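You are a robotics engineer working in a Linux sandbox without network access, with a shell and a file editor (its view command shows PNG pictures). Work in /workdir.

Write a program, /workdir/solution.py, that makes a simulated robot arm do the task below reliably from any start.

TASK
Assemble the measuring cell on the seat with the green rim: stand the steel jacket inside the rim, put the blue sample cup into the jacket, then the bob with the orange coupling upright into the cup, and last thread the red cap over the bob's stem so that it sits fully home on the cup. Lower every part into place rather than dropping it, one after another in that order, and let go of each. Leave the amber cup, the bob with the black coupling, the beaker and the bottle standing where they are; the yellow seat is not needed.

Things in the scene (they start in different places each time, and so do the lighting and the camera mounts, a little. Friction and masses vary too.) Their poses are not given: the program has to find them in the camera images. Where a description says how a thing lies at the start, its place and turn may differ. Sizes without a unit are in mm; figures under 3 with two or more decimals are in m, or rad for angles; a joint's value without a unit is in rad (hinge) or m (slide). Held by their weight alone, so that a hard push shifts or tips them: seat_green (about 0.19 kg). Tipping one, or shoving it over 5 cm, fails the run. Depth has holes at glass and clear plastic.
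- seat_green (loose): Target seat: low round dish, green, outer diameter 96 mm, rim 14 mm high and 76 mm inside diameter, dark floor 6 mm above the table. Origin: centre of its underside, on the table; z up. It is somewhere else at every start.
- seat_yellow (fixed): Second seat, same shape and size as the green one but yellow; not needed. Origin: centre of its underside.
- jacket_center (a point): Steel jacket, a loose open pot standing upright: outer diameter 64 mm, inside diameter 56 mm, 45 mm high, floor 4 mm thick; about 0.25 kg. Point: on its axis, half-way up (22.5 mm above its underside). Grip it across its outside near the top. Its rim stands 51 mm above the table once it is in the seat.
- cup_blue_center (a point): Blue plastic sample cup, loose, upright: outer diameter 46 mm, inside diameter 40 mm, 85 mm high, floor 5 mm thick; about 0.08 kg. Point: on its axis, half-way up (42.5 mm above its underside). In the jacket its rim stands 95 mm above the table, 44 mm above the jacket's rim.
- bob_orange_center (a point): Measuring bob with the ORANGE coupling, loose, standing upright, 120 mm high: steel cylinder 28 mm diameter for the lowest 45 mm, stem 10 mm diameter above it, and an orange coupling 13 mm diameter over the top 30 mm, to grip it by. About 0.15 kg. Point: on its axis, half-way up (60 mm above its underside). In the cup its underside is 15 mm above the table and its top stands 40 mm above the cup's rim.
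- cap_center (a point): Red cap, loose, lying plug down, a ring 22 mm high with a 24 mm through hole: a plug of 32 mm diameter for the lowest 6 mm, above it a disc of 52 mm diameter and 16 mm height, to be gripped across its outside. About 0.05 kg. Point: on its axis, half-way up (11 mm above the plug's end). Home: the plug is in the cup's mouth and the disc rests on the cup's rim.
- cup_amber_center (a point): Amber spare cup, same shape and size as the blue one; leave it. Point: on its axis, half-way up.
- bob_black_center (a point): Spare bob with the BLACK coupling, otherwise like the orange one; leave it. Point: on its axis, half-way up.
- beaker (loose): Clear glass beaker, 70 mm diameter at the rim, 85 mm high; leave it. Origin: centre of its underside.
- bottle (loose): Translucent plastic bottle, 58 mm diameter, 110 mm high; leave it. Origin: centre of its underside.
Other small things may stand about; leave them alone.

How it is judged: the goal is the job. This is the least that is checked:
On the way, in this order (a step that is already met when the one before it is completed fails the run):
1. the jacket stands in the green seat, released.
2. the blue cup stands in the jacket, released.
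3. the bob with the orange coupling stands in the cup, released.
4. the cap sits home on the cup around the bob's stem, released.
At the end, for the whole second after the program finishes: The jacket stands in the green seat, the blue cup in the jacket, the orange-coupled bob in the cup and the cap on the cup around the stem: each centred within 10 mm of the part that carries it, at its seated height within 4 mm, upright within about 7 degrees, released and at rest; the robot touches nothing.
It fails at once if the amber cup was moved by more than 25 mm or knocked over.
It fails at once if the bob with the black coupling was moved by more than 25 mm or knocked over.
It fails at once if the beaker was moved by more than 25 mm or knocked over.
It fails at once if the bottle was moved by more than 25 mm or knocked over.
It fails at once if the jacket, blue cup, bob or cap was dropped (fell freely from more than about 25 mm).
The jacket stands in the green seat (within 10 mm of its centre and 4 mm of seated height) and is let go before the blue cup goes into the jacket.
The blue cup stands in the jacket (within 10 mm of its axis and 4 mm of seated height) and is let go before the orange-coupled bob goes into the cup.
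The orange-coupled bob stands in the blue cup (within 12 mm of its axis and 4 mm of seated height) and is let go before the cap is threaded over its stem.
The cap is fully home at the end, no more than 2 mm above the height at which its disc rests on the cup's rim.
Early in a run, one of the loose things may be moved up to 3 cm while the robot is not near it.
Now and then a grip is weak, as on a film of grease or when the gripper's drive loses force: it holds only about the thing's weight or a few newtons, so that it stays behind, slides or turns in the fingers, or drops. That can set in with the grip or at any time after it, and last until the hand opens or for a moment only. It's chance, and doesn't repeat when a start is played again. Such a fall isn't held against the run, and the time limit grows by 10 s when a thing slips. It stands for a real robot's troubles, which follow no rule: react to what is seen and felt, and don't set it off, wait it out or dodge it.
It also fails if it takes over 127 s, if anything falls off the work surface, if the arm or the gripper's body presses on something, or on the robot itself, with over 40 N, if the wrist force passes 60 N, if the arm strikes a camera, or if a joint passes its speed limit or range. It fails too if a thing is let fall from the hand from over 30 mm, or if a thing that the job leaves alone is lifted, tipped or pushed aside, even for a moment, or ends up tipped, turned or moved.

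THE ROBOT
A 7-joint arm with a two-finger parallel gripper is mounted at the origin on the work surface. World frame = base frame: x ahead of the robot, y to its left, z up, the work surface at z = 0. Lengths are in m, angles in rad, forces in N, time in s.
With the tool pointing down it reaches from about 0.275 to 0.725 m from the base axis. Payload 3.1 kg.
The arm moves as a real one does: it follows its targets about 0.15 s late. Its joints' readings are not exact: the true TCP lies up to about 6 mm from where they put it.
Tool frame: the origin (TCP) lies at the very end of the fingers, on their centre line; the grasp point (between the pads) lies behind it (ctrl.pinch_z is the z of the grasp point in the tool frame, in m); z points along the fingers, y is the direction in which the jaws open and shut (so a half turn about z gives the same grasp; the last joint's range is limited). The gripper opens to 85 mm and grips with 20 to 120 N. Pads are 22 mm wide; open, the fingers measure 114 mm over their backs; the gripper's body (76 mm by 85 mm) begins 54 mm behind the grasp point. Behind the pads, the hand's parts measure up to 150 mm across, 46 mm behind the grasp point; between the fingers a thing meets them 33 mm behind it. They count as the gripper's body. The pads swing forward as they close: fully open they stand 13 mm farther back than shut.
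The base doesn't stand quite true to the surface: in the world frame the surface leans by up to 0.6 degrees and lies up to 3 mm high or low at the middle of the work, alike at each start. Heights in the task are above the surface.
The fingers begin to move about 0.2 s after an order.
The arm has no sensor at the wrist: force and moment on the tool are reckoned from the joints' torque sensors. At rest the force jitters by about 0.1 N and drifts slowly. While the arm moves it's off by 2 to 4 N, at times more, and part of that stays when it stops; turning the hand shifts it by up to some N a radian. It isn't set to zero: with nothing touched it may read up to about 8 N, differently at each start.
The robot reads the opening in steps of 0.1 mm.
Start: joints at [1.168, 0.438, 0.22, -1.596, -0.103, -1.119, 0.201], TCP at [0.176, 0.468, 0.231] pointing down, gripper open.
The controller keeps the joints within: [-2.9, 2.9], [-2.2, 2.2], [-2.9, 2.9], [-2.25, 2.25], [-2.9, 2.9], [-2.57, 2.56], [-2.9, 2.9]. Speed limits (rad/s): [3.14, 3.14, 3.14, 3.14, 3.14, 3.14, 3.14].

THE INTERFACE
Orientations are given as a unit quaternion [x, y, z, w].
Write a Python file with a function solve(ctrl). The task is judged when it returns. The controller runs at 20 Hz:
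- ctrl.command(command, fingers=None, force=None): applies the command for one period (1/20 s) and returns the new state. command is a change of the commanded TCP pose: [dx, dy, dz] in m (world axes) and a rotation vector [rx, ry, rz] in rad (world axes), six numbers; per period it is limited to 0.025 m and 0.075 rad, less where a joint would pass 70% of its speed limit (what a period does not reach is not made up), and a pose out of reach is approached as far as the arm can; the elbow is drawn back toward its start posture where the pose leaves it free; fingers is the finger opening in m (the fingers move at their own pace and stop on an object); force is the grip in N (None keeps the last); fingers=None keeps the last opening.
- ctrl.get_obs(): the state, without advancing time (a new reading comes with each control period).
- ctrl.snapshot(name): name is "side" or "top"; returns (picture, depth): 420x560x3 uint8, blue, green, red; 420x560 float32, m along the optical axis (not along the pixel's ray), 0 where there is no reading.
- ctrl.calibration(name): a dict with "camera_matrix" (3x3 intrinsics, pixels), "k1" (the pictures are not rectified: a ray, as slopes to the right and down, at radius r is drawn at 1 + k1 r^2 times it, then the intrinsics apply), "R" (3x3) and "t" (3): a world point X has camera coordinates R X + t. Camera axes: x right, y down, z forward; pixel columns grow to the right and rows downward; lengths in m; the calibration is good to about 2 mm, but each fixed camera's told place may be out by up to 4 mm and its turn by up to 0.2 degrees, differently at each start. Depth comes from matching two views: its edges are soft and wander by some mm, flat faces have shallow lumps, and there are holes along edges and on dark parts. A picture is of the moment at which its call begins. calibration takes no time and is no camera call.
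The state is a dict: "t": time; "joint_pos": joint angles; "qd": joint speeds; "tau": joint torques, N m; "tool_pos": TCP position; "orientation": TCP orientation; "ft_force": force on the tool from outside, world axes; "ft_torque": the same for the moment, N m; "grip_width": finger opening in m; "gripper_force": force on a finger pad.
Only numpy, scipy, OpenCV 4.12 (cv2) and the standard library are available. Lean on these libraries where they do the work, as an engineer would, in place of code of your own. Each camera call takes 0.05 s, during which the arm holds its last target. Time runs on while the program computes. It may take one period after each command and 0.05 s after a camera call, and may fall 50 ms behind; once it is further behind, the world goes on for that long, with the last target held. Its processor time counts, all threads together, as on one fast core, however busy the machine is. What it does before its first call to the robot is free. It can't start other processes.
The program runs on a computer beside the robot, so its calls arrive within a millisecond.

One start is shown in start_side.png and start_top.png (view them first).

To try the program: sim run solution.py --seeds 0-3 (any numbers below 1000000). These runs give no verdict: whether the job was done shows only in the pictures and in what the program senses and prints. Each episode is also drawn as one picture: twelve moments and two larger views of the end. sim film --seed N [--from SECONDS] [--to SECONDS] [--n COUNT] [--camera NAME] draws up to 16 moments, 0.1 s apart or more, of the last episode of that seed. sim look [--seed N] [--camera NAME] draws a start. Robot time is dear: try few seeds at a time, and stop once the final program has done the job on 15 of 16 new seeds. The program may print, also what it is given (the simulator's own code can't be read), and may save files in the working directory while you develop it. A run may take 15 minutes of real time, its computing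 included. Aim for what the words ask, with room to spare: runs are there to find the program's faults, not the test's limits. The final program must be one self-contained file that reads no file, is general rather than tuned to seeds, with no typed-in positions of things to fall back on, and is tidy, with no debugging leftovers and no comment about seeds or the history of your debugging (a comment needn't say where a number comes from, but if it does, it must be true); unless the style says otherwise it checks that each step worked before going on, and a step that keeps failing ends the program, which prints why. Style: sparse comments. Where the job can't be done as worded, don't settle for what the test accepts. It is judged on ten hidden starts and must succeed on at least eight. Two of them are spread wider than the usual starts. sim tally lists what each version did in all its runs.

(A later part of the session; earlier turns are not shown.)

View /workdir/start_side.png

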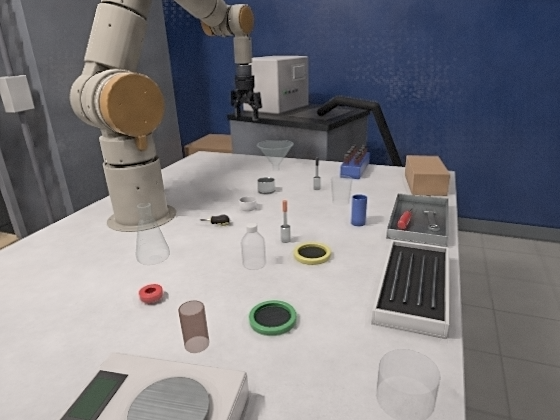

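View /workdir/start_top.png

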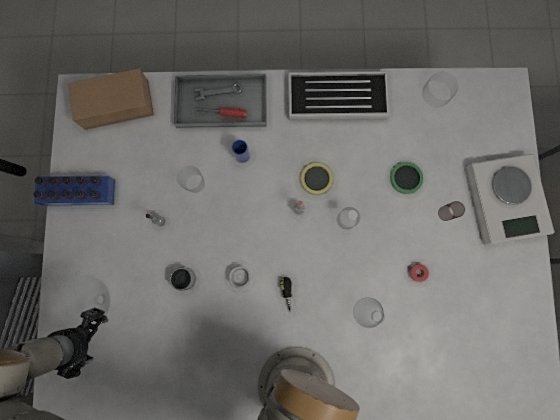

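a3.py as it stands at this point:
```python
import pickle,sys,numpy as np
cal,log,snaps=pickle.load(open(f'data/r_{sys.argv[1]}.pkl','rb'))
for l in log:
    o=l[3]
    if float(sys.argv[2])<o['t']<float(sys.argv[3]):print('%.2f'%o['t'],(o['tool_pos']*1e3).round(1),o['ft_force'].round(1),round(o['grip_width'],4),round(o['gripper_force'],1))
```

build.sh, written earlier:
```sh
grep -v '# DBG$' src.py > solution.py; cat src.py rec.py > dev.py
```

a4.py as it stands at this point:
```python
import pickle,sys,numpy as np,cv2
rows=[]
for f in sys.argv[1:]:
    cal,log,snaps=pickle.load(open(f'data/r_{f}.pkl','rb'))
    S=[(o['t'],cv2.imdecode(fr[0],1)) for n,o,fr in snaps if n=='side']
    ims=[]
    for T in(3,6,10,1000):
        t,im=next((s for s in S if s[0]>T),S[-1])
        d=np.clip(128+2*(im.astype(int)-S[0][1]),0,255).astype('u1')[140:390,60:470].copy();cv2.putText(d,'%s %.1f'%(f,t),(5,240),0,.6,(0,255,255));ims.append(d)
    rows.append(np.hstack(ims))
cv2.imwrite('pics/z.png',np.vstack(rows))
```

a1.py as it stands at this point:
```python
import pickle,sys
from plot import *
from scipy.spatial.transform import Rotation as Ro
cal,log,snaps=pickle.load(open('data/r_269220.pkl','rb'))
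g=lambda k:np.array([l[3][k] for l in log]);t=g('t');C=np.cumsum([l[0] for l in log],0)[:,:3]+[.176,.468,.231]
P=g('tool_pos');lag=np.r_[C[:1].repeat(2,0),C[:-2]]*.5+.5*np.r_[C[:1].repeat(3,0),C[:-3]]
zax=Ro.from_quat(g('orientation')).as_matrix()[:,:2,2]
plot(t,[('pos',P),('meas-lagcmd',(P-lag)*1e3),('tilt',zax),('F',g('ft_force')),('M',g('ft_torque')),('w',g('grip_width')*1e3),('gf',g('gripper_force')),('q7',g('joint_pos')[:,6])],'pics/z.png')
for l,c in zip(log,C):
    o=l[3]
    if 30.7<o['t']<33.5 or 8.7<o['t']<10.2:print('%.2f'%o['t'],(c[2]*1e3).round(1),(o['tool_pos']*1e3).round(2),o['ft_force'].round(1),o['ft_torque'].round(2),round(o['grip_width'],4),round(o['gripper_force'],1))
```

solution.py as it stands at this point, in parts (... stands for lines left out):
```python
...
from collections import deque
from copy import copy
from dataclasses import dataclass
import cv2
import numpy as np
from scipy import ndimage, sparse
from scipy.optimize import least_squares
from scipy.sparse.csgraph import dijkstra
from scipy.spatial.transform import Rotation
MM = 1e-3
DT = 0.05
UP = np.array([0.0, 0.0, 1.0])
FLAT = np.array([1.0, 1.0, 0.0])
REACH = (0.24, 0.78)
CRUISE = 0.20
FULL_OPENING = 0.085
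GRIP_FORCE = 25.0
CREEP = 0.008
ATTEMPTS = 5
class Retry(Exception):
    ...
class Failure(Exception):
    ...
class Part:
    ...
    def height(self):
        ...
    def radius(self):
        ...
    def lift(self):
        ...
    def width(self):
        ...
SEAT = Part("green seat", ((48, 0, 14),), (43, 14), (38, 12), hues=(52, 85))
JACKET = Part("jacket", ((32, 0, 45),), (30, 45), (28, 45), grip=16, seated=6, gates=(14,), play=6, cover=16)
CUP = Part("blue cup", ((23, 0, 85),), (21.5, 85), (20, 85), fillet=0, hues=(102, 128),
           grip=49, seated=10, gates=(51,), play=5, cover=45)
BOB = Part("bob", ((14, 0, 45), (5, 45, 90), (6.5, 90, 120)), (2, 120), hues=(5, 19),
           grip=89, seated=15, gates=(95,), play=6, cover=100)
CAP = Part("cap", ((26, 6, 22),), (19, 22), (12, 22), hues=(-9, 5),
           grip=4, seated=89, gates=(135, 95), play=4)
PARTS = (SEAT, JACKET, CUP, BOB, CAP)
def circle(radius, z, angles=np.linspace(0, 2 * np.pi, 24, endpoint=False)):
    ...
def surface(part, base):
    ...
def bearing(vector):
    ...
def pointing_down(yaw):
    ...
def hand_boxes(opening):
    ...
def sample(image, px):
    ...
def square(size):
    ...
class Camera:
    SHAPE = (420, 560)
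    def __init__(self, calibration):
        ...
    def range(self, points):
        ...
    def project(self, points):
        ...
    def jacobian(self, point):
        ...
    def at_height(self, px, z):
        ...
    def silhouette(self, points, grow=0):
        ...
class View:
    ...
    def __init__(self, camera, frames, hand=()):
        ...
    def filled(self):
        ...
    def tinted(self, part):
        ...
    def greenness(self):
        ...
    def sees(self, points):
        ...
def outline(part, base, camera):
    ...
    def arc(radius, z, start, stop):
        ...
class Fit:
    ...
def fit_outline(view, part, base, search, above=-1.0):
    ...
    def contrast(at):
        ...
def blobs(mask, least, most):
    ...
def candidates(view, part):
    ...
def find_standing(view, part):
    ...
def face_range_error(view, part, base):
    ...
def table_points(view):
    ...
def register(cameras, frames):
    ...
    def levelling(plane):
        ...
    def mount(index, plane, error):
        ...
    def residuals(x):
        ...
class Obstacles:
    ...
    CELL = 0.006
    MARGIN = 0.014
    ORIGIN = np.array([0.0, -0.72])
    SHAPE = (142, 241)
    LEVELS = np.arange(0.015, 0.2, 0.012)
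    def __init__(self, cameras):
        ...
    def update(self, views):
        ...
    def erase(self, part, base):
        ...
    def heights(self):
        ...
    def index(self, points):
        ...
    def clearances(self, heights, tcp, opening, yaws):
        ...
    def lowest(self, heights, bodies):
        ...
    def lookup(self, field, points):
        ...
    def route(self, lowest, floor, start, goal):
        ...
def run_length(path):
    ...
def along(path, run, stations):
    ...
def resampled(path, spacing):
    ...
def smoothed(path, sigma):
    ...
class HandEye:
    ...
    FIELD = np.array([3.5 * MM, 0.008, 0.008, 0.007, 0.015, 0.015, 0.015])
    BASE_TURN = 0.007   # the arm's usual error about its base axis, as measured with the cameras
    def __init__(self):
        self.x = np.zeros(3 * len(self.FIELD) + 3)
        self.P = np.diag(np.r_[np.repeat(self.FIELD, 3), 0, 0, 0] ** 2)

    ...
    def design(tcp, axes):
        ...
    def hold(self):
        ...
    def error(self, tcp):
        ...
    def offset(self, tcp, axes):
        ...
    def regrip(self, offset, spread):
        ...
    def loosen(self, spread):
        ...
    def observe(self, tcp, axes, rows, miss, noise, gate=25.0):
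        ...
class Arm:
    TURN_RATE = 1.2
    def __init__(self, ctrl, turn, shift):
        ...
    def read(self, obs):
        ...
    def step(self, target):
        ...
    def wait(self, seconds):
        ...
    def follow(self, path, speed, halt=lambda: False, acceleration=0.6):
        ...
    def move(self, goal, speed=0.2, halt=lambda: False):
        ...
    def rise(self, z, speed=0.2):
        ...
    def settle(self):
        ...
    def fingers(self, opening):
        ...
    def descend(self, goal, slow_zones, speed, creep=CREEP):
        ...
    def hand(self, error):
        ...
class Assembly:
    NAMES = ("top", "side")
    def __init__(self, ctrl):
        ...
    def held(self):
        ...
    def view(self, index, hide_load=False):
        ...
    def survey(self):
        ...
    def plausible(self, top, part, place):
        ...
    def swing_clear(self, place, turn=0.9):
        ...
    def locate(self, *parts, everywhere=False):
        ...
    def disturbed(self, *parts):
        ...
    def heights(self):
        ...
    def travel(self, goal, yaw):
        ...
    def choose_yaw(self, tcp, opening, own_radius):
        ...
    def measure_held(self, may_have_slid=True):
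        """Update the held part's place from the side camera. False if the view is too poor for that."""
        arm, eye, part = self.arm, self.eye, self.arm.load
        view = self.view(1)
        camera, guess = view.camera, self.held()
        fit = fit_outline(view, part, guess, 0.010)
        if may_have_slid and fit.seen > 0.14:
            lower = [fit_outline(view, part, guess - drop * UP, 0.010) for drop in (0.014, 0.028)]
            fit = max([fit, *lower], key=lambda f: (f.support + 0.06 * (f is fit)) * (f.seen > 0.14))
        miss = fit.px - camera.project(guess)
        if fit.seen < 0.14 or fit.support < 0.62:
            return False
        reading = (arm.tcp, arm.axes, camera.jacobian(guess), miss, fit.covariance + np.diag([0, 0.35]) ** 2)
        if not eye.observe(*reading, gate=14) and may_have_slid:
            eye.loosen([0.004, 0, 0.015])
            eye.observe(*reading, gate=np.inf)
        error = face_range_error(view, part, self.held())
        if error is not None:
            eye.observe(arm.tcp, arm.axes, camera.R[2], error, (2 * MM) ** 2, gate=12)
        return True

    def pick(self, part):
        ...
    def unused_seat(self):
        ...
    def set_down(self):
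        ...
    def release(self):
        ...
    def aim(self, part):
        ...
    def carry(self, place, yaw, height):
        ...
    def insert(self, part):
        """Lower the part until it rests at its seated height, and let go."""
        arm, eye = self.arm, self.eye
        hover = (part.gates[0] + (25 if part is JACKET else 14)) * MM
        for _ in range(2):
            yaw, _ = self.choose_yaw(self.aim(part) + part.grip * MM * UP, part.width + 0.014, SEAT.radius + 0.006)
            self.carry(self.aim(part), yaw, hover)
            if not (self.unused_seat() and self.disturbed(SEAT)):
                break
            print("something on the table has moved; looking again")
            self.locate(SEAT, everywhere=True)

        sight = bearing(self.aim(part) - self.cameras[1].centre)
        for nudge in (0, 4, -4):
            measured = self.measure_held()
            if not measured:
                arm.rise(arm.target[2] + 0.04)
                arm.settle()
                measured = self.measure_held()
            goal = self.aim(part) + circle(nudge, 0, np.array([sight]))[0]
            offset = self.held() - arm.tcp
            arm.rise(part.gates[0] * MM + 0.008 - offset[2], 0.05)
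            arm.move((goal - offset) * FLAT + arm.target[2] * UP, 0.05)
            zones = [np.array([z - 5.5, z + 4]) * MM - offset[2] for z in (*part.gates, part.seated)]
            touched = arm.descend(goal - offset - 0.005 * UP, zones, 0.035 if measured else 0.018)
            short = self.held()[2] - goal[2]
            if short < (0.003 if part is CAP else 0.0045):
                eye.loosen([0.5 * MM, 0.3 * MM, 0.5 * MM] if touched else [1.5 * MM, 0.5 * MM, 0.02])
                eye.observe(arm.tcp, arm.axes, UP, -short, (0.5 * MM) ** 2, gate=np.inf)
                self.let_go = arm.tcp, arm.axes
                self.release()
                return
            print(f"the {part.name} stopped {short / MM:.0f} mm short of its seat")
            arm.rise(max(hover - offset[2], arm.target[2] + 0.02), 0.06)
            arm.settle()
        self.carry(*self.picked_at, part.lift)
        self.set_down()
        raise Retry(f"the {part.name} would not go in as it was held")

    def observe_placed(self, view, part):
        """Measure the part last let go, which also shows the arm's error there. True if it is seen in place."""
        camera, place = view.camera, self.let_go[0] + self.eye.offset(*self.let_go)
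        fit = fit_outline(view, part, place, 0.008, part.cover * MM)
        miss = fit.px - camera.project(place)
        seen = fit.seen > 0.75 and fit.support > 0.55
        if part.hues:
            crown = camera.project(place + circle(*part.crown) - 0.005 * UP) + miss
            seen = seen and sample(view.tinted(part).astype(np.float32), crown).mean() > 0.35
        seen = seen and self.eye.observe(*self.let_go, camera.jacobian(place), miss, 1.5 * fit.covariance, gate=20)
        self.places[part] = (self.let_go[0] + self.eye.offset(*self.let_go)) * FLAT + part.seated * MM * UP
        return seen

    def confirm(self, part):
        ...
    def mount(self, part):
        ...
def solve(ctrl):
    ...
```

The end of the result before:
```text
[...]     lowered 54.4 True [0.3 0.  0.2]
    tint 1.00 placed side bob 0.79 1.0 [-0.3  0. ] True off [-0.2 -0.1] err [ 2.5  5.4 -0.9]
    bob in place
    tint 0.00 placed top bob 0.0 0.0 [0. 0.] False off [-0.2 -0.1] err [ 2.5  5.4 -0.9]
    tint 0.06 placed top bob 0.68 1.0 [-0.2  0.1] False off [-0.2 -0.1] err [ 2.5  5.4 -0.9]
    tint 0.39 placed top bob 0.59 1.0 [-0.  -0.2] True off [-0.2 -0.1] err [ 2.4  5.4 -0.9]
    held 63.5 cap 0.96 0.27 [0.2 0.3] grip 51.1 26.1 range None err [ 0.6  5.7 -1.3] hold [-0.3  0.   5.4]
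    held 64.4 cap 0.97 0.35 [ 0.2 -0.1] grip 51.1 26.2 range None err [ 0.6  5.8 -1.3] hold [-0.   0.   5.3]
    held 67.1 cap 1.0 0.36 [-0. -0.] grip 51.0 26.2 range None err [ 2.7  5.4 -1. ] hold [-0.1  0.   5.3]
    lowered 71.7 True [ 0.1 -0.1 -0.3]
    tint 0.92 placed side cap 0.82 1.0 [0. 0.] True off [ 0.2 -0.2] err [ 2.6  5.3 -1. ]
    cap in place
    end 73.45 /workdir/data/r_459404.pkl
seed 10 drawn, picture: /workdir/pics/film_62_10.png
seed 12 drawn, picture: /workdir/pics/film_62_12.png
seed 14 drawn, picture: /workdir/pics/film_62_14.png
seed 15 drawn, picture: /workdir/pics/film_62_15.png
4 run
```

```bash
cd /workdir; cat > a6.py <<'E'
import pickle,sys,numpy as np,cv2
from solution import *
ims=[]
for f,t0,t1 in(('758983',64,73),('509420',55,59),('459404',55,62)):
    cal,log,snaps=pickle.load(open(f'data/r_{f}.pkl','rb'))
    p=min((l[3] for l in log),key=lambda o:abs(o['t']-t0+.9-0*t1) )['tool_pos'].copy();p[2]=.128
    last=None
    for n,o,fr in snaps:
        if t0<o['t']<t1 and (n,round(o['t']))!=last:
            last=(n,round(o['t']));c=Camera(cal[n]).project(p).round().astype(int)-14
            im=cv2.imdecode(fr[0],1)[c[1]:c[1]+28,c[0]:c[0]+28];w=cv2.blur(im[...,2].astype(float)-im[...,0],(3,3))[8:20,8:20]
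            im=cv2.resize(im,None,fx=6,fy=6,interpolation=0);cv2.putText(im,'%d'%w.max(),(5,20),0,.6,(0,255,255));ims.append(im)
ims+=[ims[0]*0]*(-len(ims)%8)
cv2.imwrite('pics/z.png',np.vstack([np.hstack(ims[i:i+8]) for i in range(0,len(ims),8)]))
E
python3 a6.py
```

View /workdir/pics/z.png

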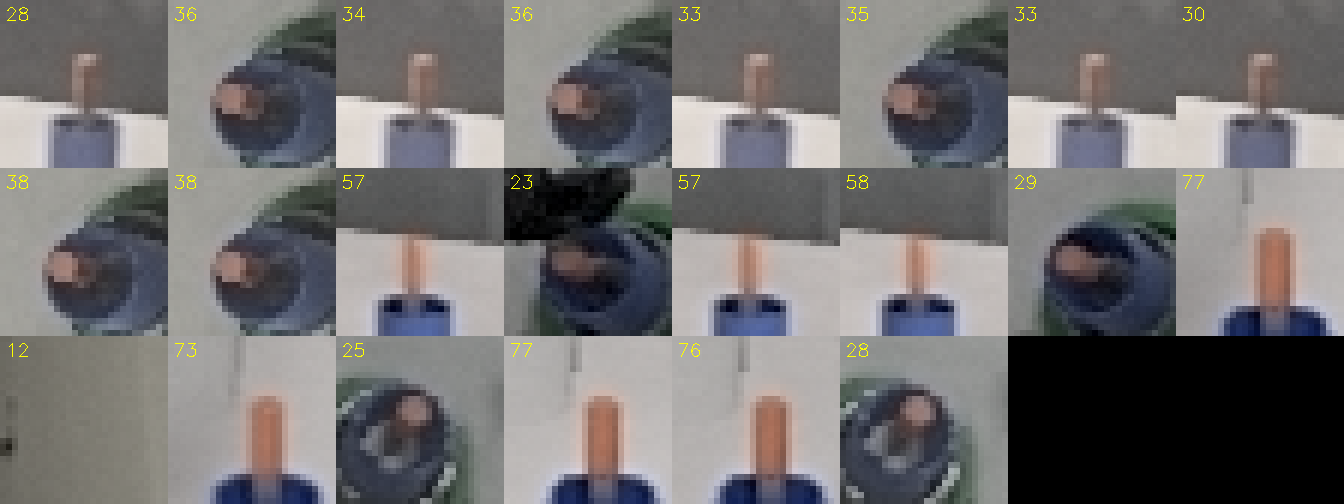

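```bash
cd /workdir; python3 - <<'E'
s=open('src.py').read()
def rep(a,b):
    global s
    assert s.count(a)==1,a
    s=s.replace(a,b)
def block(a,b,new):
    global s
    i=s.index(a);j=s.index(b,i)
    s=s[:i]+new+s[j:]
block("        if part.hues:\n            crown","        seen = seen and self.eye",'''        if part is BOB:     # so short an outline could match by chance
            blue, _, red = sample(view.image, camera.project(place + (part.height - 0.004) * UP) + miss)
            seen = seen and red - blue > 15
            print("warm %.0f" % (red - blue), end=" ")  # DBG
''')
rep("""        if not eye.observe(*reading, gate=14) and may_have_slid:
""","""        doubtful = fit.support < 0.76
        if not eye.observe(*reading, gate=5 if doubtful else 14):
            if doubtful or not may_have_slid:
                print("doubtful")  # DBG
                return False
""")
rep("np.diag(np.r_[np.repeat(self.FIELD, 3), 0, 0, 0] ** 2)","np.diag(np.r_[np.kron(self.FIELD, [1, 1, 0.6]), 0, 0, 0] ** 2)")
rep("""            short = self.held()[2] - goal[2]
""","""            if not touched and not arm.weak:
                touched = arm.descend(goal - offset - 0.014 * UP, [], CREEP)
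            short = self.held()[2] - goal[2]
""")
rep("""                eye.loosen([0.5 * MM, 0.3 * MM, 0.5 * MM] if touched else [1.5 * MM, 0.5 * MM, 0.02])
""","""                firm = touched and short > -0.004
                eye.loosen([0.5 * MM, 0.3 * MM, 0.5 * MM] if firm else [1.5 * MM, 0.5 * MM, 0.02])
""")
open('src.py','w').write(s)
E
sh build.sh; sim run dev.py --seeds 100-107 > o.txt; grep  '^seed.*: \|peaks\|lowered\|again\|short\|stopped\|SLID\|unused\|doubtful\|not seen\|end \|Error\|placed side\|room -\|room 0.00' o.txt | cut -c1-130
```

```text
seed 100: ran (77.99 s, 1.44 s of it while the program computed)
  peaks (forces smoothed over 0.04 s; joint_speed as a share of its limit): {'wrist_N': 9.15, 'joint_speed': 0.44}
    something on the table has moved; looking again
    lowered 21.6 True [ 0.3 -0.1 -0.8]
    placed side jacket 0.82 1.0 [-0.1  0. ] True off [ 0.2 -0.5] err [ 3.5  3.4 -0.7]
    lowered 37.4 True [ 0.6  1.  -1.1]
    placed side blue cup 0.74 1.0 [-0.2  0.1] True off [0.5 0.6] err [ 3.1  3.7 -0.6]
    lowered 56.0 True [ 0.3 -0.1 -0.5]
    warm 61 placed side bob 0.74 1.0 [ 0.1 -0.1] True off [ 0.3 -0.1] err [ 3.3  3.6 -0.5]
    lowered 73.7 True [-0.1  0.5 -0.4]
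    placed side cap 0.91 1.0 [-0.   0.2] True off [-0.3  0.4] err [ 3.4  3.4 -0.6]
    end 75.4667 /workdir/data/r_061325.pkl
seed 101: ran (93.04 s, 1.44 s of it while the program computed)
  peaks (forces smoothed over 0.04 s; joint_speed as a share of its limit): {'wrist_N': 45.91, 'joint_speed': 0.37}
    something on the table has moved; looking again
    lowered 19.6 True [ 1.3 -1.2  3.9]
    placed side jacket 0.81 1.0 [-0.8  0.6] True off [ 0.2 -1.8] err [ 5.6  5.9 -0.6]
    lowered 39.4 True [-0.2 -0.9 -2.8]
    placed side blue cup 0.82 1.0 [0.2 0.2] True off [ 0.5 -1.8] err [3.2 3.8 0.3]
    lowered 56.8 True [ 0.2 -0.2  0.3]
    warm 86 placed side bob 0.78 1.0 [-0.   1.7] True off [ 0.2 -0.3] err [2.9 3.  0.2]
    held 64.2 cap 0.0 0.0 [0. 0.] grip 51.5 26.1 unused
    held 65.1 cap 0.0 0.0 [0. 0.] grip 51.5 26.2 unused
    the grip on the cap went weak; looking again
    lowered 88.8 True [ 0.1 -0.1 -1. ]
    placed side cap 0.93 1.0 [ 0. -0.] True off [0.2 0. ] err [3.  2.9 0.7]
    end 90.5667 /workdir/data/r_085170.pkl
seed 102: ran (73.03 s, 1.43 s of it while the program computed)
  peaks (forces smoothed over 0.04 s; joint_speed as a share of its limit): {'wrist_N': 11.25, 'joint_speed': 0.29}
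    something on the table has moved; looking again
    lowered 18.7 True [ 0.2 -0.1  0.1]
    placed side jacket 0.81 1.0 [-0.2 -0. ] True off [-0.1 -0. ] err [ 0.4  2.9 -0.2]
    lowered 36.3 True [ 0.1 -0.  -1.1]
    placed side blue cup 0.89 1.0 [0.1 0.1] True off [ 0.3 -0.1] err [ 0.1  4.4 -0.2]
    lowered 52.2 True [ 0.4 -0.1 -0.3]
    warm 52 placed side bob 0.92 1.0 [-0.2  0.1] True off [ 0.2 -0.2] err [ 0.2  4.4 -0.2]
    lowered 68.7 True [ 0.   0.4 -0.1]
    placed side cap 0.86 1.0 [-0.   0.1] True off [-0.1  0.4] err [ 0.3  4.1 -0.3]
    end 70.4833 /workdir/data/r_153011.pkl
seed 103: ran (81.98 s, 1.43 s of it while the program computed)
  peaks (forces smoothed over 0.04 s; joint_speed as a share of its limit): {'wrist_N': 12.52, 'joint_speed': 0.49}
    something on the table has moved; looking again
    lowered 26.3 True [ 0.8 -0.1 -0.7]
    placed side jacket 0.85 1.0 [-0.  -0.2] True off [ 0.7 -0. ] err [-2.3  6.6 -0.1]
    lowered 45.1 True [ 0.7 -0.  -0.5]
    placed side blue cup 0.85 1.0 [-0.  -0.3] True off [0.5 0.3] err [-2.3  5.9 -0.1]
    lowered 60.6 True [ 0.4 -0.1 -0.2]
    warm 44 placed side bob 0.92 1.0 [-0.   0.2] True off [ 0.4 -0.1] err [-2.5  6.2 -0. ]
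    lowered 77.7 True [0.1 0.6 0.2]
    placed side cap 0.82 1.0 [-0. -0.] True off [-0.1  0.5] err [-2.7  6.6 -0.1]
    end 79.4083 /workdir/data/r_438260.pkl
seed 104: ran (80.03 s, 1.58 s of it while the program computed)
  peaks (forces smoothed over 0.04 s; joint_speed as a share of its limit): {'wrist_N': 11.97, 'joint_speed': 0.35}
    something on the table has moved; looking again
    lowered 21.6 True [ 0.6  0.3 -0.8]
    placed side jacket 0.79 1.0 [-0.4 -0.1] True off [0.2 0. ] err [ 1.7  7.  -0.7]
    lowered 38.3 True [-0.3 -0.7 -0.6]
    placed side blue cup 0.83 1.0 [-0.1 -0.1] True off [-0.4 -0.8] err [ 1.6  7.3 -1.1]
    lowered 55.9 True [ 0.3 -0.1 -0.7]
    warm 87 placed side bob 0.72 1.0 [-0.5 -0.6] True off [-0.1 -0.4] err [ 1.3  6.5 -0.6]
    lowered 75.6 True [-0.   0.1 -0. ]
    placed side cap 0.94 1.0 [0.  0.2] True off [0.2 0.1] err [ 1.3  6.1 -0.5]
    end 77.3333 /workdir/data/r_275580.pkl
seed 105: ran (78.13 s, 1.43 s of it while the program computed)
  peaks (forces smoothed over 0.04 s; joint_speed as a share of its limit): {'wrist_N': 11.6, 'joint_speed': 0.39}
    something on the table has moved; looking again
    lowered 20.2 True [ 0.2 -0.3 -0.7]
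    placed side jacket 0.77 1.0 [0.5 0.2] True off [ 1.1 -0.8] err [ 2.3  6.5 -0.9]
    lowered 38.2 True [ 0.5 -0.3 -1.3]
    placed side blue cup 0.72 1.0 [0.6 0. ] True off [ 1.4 -0.4] err [ 2.7  6.2 -1. ]
    lowered 54.6 True [ 0.6  0.2 -0.3]
    warm 68 placed side bob 0.72 1.0 [ 0.1 -0.5] True off [0.7 0.2] err [ 3.   6.1 -0.8]
    held 63.9 cap 0.92 0.14 [-2.6  2.3] grip 51.5 26.6 unused
    held 64.7 cap 0.0 0.0 [0. 0.] grip 51.5 26.2 unused
    lowered 73.8 True [ 0.2 -0.1 -0.2]
    placed side cap 0.82 1.0 [-0.2  0. ] True off [-0.3 -0.3] err [ 3.   5.9 -0.8]
    end 75.5917 /workdir/data/r_562027.pkl
seed 106: ran (91.83 s, 1.53 s of it while the program computed)
  peaks (forces smoothed over 0.04 s; joint_speed as a share of its limit): {'wrist_N': 12.09, 'joint_speed': 0.6}
    something on the table has moved; looking again
    lowered 22.3 True [ 0.4 -0.2  1.2]
    placed side jacket 0.7 1.0 [0.1 1.1] True off [ 1.5 -2.2] err [1.3 4.5 0.2]
    lowered 40.3 True [ 1.1 -1.  -8.3]
    placed side blue cup 0.81 1.0 [0.3 0. ] True off [ 1.6 -0.8] err [ 1.4  4.6 -0.2]
    the grip on the bob is weak; looking again
    lowered 69.6 True [ 0.3 -0.3 -0.3]
    warm 42 placed side bob 0.79 1.0 [-0.   1.3] True off [ 0.3 -0.4] err [ 1.2  4.  -0.2]
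    lowered 87.5 True [ 0.2 -0.2 -0.1]
    placed side cap 0.91 1.0 [-0.1  0.1] True off [-0.  -0.2] err [ 1.4  4.2 -0.3]
    end 89.2667 /workdir/data/r_120832.pkl
seed 107: ran (82.06 s, 1.36 s of it while the program computed)
  peaks (forces smoothed over 0.04 s; joint_speed as a share of its limit): {'wrist_N': 20.07, 'joint_speed': 0.41}
    something on the table has moved; looking again
    lowered 21.2 True [-0.9 -1.1  0.3]
    placed side jacket 0.83 1.0 [0.4 0.2] True off [-0.2 -1.4] err [-0.1  4.   0.1]
    lowered 38.4 True [ 0.7 -1.2 -0.6]
    placed side blue cup 0.82 1.0 [-0.1 -0.1] True off [ 0.5 -1.2] err [0.1 4.7 0.1]
    lowered 61.4 True [ 1.4 -0.3 -0.8]
    warm 46 placed side bob 0.82 1.0 [-0.8  0.1] True off [ 0.3 -0.7] err [0.4 4.3 0.3]
    lowered 77.8 True [ 0.3 -0.2 -0.1]
    placed side cap 0.81 1.0 [ 0.1 -0.1] True off [0.3 0.5] err [0.3 4.3 0.4]
    end 79.5417 /workdir/data/r_242328.pkl
seed 100 drawn, picture: /workdir/pics/film_70_100.png
seed 101 drawn, picture: /workdir/pics/film_70_101.png
seed 102 drawn, picture: /workdir/pics/film_70_102.png
seed 103 drawn, picture: /workdir/pics/film_70_103.png
seed 104 drawn, picture: /workdir/pics/film_70_104.png
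seed 105 drawn, picture: /workdir/pics/film_70_105.png
seed 106 drawn, picture: /workdir/pics/film_70_106.png
seed 107 drawn, picture: /workdir/pics/film_70_107.png
```

```bash
cd /workdir; sed -n '/^seed 101: /,/^seed 102: /p;/^seed 106: /,/blue cup in place/p' o.txt | cut -c1-150; grep 'check.*True' o.txt; python3 - <<'E'
import pickle,numpy as np
cal,log,snaps=pickle.load(open('data/r_085170.pkl','rb'))
F=np.array([np.linalg.norm(l[3]['ft_force']) for l in log]);k=F.argmax();print(log[k][3]['t'])
for l in log[k-8:k+8]:
    o=l[3];print('%.2f'%o['t'],(o['tool_pos']*1e3).round(1),o['ft_force'].round(1),round(o['grip_width'],4),round(o['gripper_force'],1))
E
python3 a3.py 120832 35.6 40.4 | awk 'NR%4==0'
sed -i 's/for T in(3,6,10,1000)/for T in(5.4,1000)/; s/rows.append(np.hstack(ims))/rows+=ims/; s/np.vstack(rows))/np.vstack([np.hstack(rows[i:i+4]) for i in range(0,len(rows),4)]))/' a4.py; python3 a4.py $(grep -o 'r_[0-9]*' o.txt | cut -c3-)
```

View /workdir/pics/z.png

```text
seed 101: ran (93.04 s, 1.44 s of it while the program computed)
  peaks (forces smoothed over 0.04 s; joint_speed as a share of its limit): {'wrist_N': 45.91, 'joint_speed': 0.37}
  printed:
    yaw 0.67 room 0.031 askew 0.01
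    check 5.3 0 jacket 0.85 0.89 0.81 [ 0. -0.] green seat 0.98 0.24 1.0 [-3.6  0.8] True
    something on the table has moved; looking again
    yaw 0.67 room 0.031 askew 0.01
    check 11.6 0 jacket 0.87 0.86 0.83 [ 0. -0.] green seat 0.96 0.96 1.0 [ 0.1 -0. ] False
    held 14.4 jacket 0.83 0.36 [0.4 0. ] grip 63.0 29.5 range 0.4 err [ 2.8  3.2 -0.2] hold [ 0.3  0.  17.6]
    held 15.3 jacket 0.77 0.44 [ 0.  -0.5] grip 63.0 28.4 range -0.5 err [ 2.6  3.5 -0.2] hold [ 0.4 -0.1 17.4]
    check 15.3 0 green seat 0.96 0.97 1.0 [ 0. -0.] False
    yaw 0.95 room 0.019 askew 0.24
    check 16.9 0 green seat 0.96 0.99 0.58 [-0.  0.] False
    held 16.9 jacket 0.79 0.22 [1.5 2.3] grip 61.6 34.7 range 6.8 err [ 6.5  6.2 -0.4] hold [-2.7  0.1 19. ]
    lowered 19.6 True [ 1.3 -1.2  3.9]
    placed side jacket 0.81 1.0 [-0.8  0.6] True off [ 0.2 -1.8] err [ 5.6  5.9 -0.6]
    jacket in place
    placed top jacket 0.62 0.46 [-1.3  0.3] False off [ 0.2 -1.8] err [ 5.7  5.9 -0.6]
    yaw 0.41 room 0.05 askew 0.0
    check 25.6 0 blue cup 1.0 1.0 0.11 [0. 0.] False
    placed top jacket 0.77 1.0 [-1.2  0. ] True off [-0.1 -0.4] err [ 4.4  5.9 -0.6]
    held 28.6 blue cup 1.0 0.49 [0.1 0.4] grip 45.9 26.7 range None err [-1.4  1.3  0.6] hold [ 0.4  0.  48.6]
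    held 29.6 blue cup 1.0 0.5 [0. 0.] grip 45.9 25.7 range None err [-1.3  1.2  0.6] hold [ 0.5  0.  48.6]
    check 29.6 0 False
    yaw 0.4 room 0.05 askew 0.0
    held 35.4 blue cup 0.95 0.43 [0.2 0.2] grip 45.9 25.7 range -1.5 err [ 4.2  5.1 -0.5] hold [ 1.4  0.1 48.6]
    lowered 39.4 True [-0.2 -0.9 -2.8]
    placed side blue cup 0.82 1.0 [0.2 0.2] True off [ 0.5 -1.8] err [3.2 3.8 0.3]
    blue cup in place
    placed top blue cup 0.0 0.0 [0. 0.] False off [ 0.5 -1.8] err [3.2 3.8 0.3]
    placed top blue cup 0.81 1.0 [ 0.4 -0.3] True off [ 0.8 -2.3] err [2.9 3.1 0.4]
    yaw 0.39 room 0.05 askew 0.0
    check 45.9 0 bob 0.85 0.86 1.0 [0. 0.] False
    placed top blue cup 0.86 1.0 [ 0.1 -0.2] True off [ 0.9 -2.4] err [2.8 2.9 0.4]
    held 48.8 bob 0.85 0.61 [0.1 0.1] grip 12.2 26.1 range None err [ 1.2  2.5 -0.4] hold [ 0.1  0.  88.8]
    held 49.7 bob 0.9 0.63 [-0.  0.] grip 12.2 25.8 range None err [ 1.2  2.5 -0.4] hold [ 0.1  0.  88.8]
    check 49.7 0 False
    yaw 0.39 room 0.05 askew 0.0
    held 52.1 bob 0.91 0.62 [0.5 0.4] grip 12.2 25.7 range None err [3.4 3.  0.1] hold [ 0.6  0.  88.8]
    lowered 56.8 True [ 0.2 -0.2  0.3]
    warm 86 placed side bob 0.78 1.0 [-0.   1.7] True off [ 0.2 -0.3] err [2.9 3.  0.2]
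    bob in place
    warm 7 placed top bob 0.0 0.0 [0. 0.] False off [ 0.2 -0.3] err [2.9 3.  0.2]
    yaw 0.01 room 0.02 askew 0.07
    check 61.6 0 cap 0.89 0.76 0.86 [-0.   0.2] False
    warm 42 placed top bob 0.75 1.0 [0.3 0.1] True off [ 0.1 -0.5] err [2.8 2.9 0.2]
    held 64.2 cap 0.0 0.0 [0. 0.] grip 51.5 26.1 unused
    held 65.1 cap 0.0 0.0 [0. 0.] grip 51.5 26.2 unused
    check 65.1 0 False
    yaw 0.34 room 0.05 askew 0.01
    the grip on the cap went weak; looking again
    yaw 0.42 room 0.036 askew 0.01
    check 77.5 0 cap 0.96 0.98 0.64 [-0. -0.] False
    held 80.1 cap 1.0 0.28 [-0.   0.1] grip 51.5 25.9 range None err [-1.8  0.9  1.7] hold [-0.7  0.   3.7]
    held 80.9 cap 0.96 0.31 [-0.2  0. ] grip 51.4 26.2 range None err [-1.7  0.9  1.7] hold [-1.   0.   3.7]
    check 80.9 0 False
    yaw 0.44 room 0.05 askew 0.0
    held 84.4 cap 1.0 0.31 [-0.5 -0.8] grip 51.4 26.2 range None err [3.1 3.  0.4] hold [-1.7 -0.1  3.3]
    lowered 88.8 True [ 0.1 -0.1 -1. ]
    placed side cap 0.93 1.0 [ 0. -0.] True off [0.2 0. ] err [3.  2.9 0.7]
    cap in place
    end 90.5667 /workdir/data/r_085170.pkl
seed 102: ran (73.03 s, 1.43 s of it while the program computed)
seed 106: ran (91.83 s, 1.53 s of it while the program computed)
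  peaks (forces smoothed over 0.04 s; joint_speed as a share of its limit): {'wrist_N': 12.09, 'joint_speed': 0.6}
  printed:
    yaw 0.78 room 0.02 askew 0.3
    check 4.4 58 jacket 0.84 0.79 0.85 [-0.2  0. ] green seat 0.77 0.81 1.0 [-0.   0.1] True
    something on the table has moved; looking again
    yaw 0.83 room 0.018 askew 0.35
    check 11.4 0 jacket 0.86 0.83 0.82 [-0.1  0. ] green seat 0.77 0.77 1.0 [-0.   0.1] False
    held 14.2 jacket 0.78 0.17 [ 0.5 -0.5] grip 62.2 31.2 range 1.8 err [-2.   5.6 -0.1] hold [ 0.6 -0.  17.2]
    held 15.1 jacket 0.76 0.24 [ 0.3 -0.2] grip 62.2 28.9 range 1.1 err [-2.   5.7 -0.1] hold [ 0.9 -0.  17.2]
    check 15.1 0 green seat 0.77 0.81 1.0 [-0.   0.1] False
    yaw 0.53 room 0.05 askew 0.01
    check 19.3 0 green seat 0.76 0.94 0.58 [ 0. -0.] False
    held 19.3 jacket 0.7 0.54 [ 0.4 -1.3] grip 62.2 28.9 range None err [0.8 6.6 0.6] hold [ 1.  -0.1 16.4]
    lowered 22.3 True [ 0.4 -0.2  1.2]
    placed side jacket 0.7 1.0 [0.1 1.1] True off [ 1.5 -2.2] err [1.3 4.5 0.2]
    jacket in place
    placed top jacket 0.0 0.0 [0. 0.] False off [ 1.5 -2.2] err [1.4 4.5 0.2]
    placed top jacket 0.82 1.0 [-0.3  0.3] True off [ 1.1 -1.6] err [1.1 5.2 0.1]
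    yaw 0.5 room 0.023 askew 0.01
    check 29.3 9 blue cup 0.98 0.94 0.88 [ 0. -0.] False
    placed top jacket 0.59 1.0 [ 0.2 -0.4] True off [ 1.4 -1.9] err [1.3 4.8 0.1]
    held 32.3 blue cup 1.0 0.47 [0.  0.6] grip 45.5 26.6 range 0.5 err [-0.4  4.1 -0.1] hold [ 0.5  0.  50.4]
    held 33.3 blue cup 1.0 0.52 [0.1 0.3] grip 45.5 25.7 range 2.0 err [-0.3  4.3 -0.1] hold [ 0.5 -0.  50.5]
    check 33.3 21 False
    yaw 0.48 room 0.05 askew 0.0
    held 35.3 blue cup 0.96 0.49 [0.1 0.8] grip 45.5 25.7 range 0.8 err [ 1.5  4.7 -0.2] hold [ 0.5  0.1 50.8]
    lowered 40.3 True [ 1.1 -1.  -8.3]
    placed side blue cup 0.81 1.0 [0.3 0. ] True off [ 1.6 -0.8] err [ 1.4  4.6 -0.2]
    blue cup in place
    check 4.9 207 jacket 0.83 0.83 0.82 [ 0. -0.] green seat 0.84 0.89 1.0 [0. 0.] True
    check 5.3 0 jacket 0.85 0.89 0.81 [ 0. -0.] green seat 0.98 0.24 1.0 [-3.6  0.8] True
    check 4.5 229 jacket 0.92 0.28 0.76 [-2.5 -0.4] green seat 0.83 0.83 1.0 [0. 0.] True
    check 13.4 113 green seat 0.94 0.9 0.6 [-0.  0.] True
    check 5.4 336 jacket 0.88 0.93 0.81 [ 0. -0.] green seat 0.98 0.99 1.0 [-0.  0.] True
    check 5.1 195 jacket 0.81 0.86 0.82 [0. 0.] green seat 0.89 0.9 1.0 [ 0. -0.] True
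    check 4.4 58 jacket 0.84 0.79 0.85 [-0.2  0. ] green seat 0.77 0.81 1.0 [-0.   0.1] True
    check 5.0 9 jacket 0.84 0.82 0.82 [-0. -0.] green seat 0.81 0.89 0.48 [-1.6  3.5] True
70.8667
70.47 [375.1 -29.9   5.6] [ 4.4 -2.   0.7] 0.0503 11.8
70.52 [375.2 -29.9   5. ] [ 4.6 -1.9  0.9] 0.0503 12.1
70.57 [375.2 -29.9   4.3] [ 4.7 -1.5  0.7] 0.0503 12.3
70.62 [375.2 -29.9   3.6] [ 4.4 -1.5  0.9] 0.0503 12.1
70.67 [375.1 -29.9   2.9] [ 4.4 -1.8  1. ] 0.0504 12.1
70.72 [375.1 -29.9   2.1] [ 4.5 -1.9  1.4] 0.0504 12.1
70.77 [375.1 -29.9   1.4] [ 4.6 -2.1  1.3] 0.0504 12.1
70.82 [375.1 -29.9   1.2] [ 1.   1.8 20. ] 0.0501 25.7
70.87 [375.1 -30.    1. ] [-1.4  5.7 48. ] 0.0501 28.7
70.92 [375.1 -30.    1. ] [-1.5  5.9 46.8] 0.0501 28.7
70.97 [375.1 -30.    1. ] [-1.4  5.6 42.5] 0.0501 28.2
71.02 [375.1 -29.9   1.1] [-1.4  4.6 39.1] 0.0501 27.9
71.07 [375.1 -29.9   1.1] [-1.3  4.3 36.3] 0.0501 27.6
71.12 [375.1 -29.9   1.1] [-1.4  3.7 32.8] 0.0501 27.2
71.17 [375.1 -29.9   1.1] [-1.4  3.2 29.6] 0.0501 26.9
71.22 [375.1 -29.9   1.1] [-1.4  2.7 26.5] 0.0501 26.5
35.77 [ 517.1 -209.   109.9] [ 2.2 -0.3  0.8] 0.0455 25.7
35.97 [ 515.6 -208.6  105.7] [ 1.5 -0.3  0.8] 0.0455 25.7
36.17 [ 515.6 -209.   104.2] [ 1.3 -0.2  0. ] 0.0455 25.7
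36.37 [ 515.7 -208.7  102.4] [ 1.4 -0.   0.3] 0.0455 25.7
36.57 [ 515.7 -208.7  100.7] [ 1.4 -0.4  0.2] 0.0455 25.7
36.77 [ 515.7 -208.7   99.1] [ 2.  -0.2  0.6] 0.0455 25.7
36.97 [ 515.8 -208.7   97.5] [ 1.8 -0.4  0.8] 0.0455 25.7
37.17 [ 515.8 -208.8   95.9] [ 1.6 -0.2  1.1] 0.0455 25.7
37.37 [ 515.9 -208.5   90.4] [ 1.9 -0.2  1. ] 0.0455 25.7
37.57 [ 516.  -208.    83.2] [ 0.7 -1.3 -0.2] 0.0455 25.7
37.77 [ 515.3 -209.4   76.4] [ 1.  -1.3 -0.8] 0.0455 25.7
37.97 [ 514.8 -210.2   69.5] [ 1.3 -1.3 -0.9] 0.0455 25.7
38.17 [ 515.  -209.1   64.9] [ 1.5 -1.3  0.4] 0.0455 25.7
38.37 [ 515.9 -208.1   63.5] [ 1.3 -1.1 -0.1] 0.0444 29.7
38.57 [ 515.7 -208.    61.8] [ 1.  -1.2 -0.2] 0.0444 29.7
38.77 [ 515.7 -208.1   60.1] [ 0.8 -0.7  0.3] 0.0445 25.4
38.97 [ 515.8 -208.3   58.8] [ 0.7 -0.5  3.4] 0.0445 25.4
39.17 [ 515.7 -208.3   57. ] [ 1.3 -0.7  3.3] 0.0445 25.4
39.37 [ 515.5 -208.4   55.7] [ 2.1 -0.9  3. ] 0.0445 25.4
39.57 [ 515.3 -208.4   54.9] [ 2.1 -1.4  3. ] 0.0445 25.4
39.77 [ 515.4 -208.4   53.2] [ 1.3 -2.   4. ] 0.0445 25.4
39.97 [ 515.7 -208.3   51.7] [ 1.  -2.1  3.6] 0.0445 25.4
40.17 [ 516.5 -209.4   51.1] [ 1.6 -1.8 13.9] 0.0445 26.0
40.37 [ 516.5 -209.4   51.1] [ 1.8 -2.  13. ] 0.0447 25.4
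```

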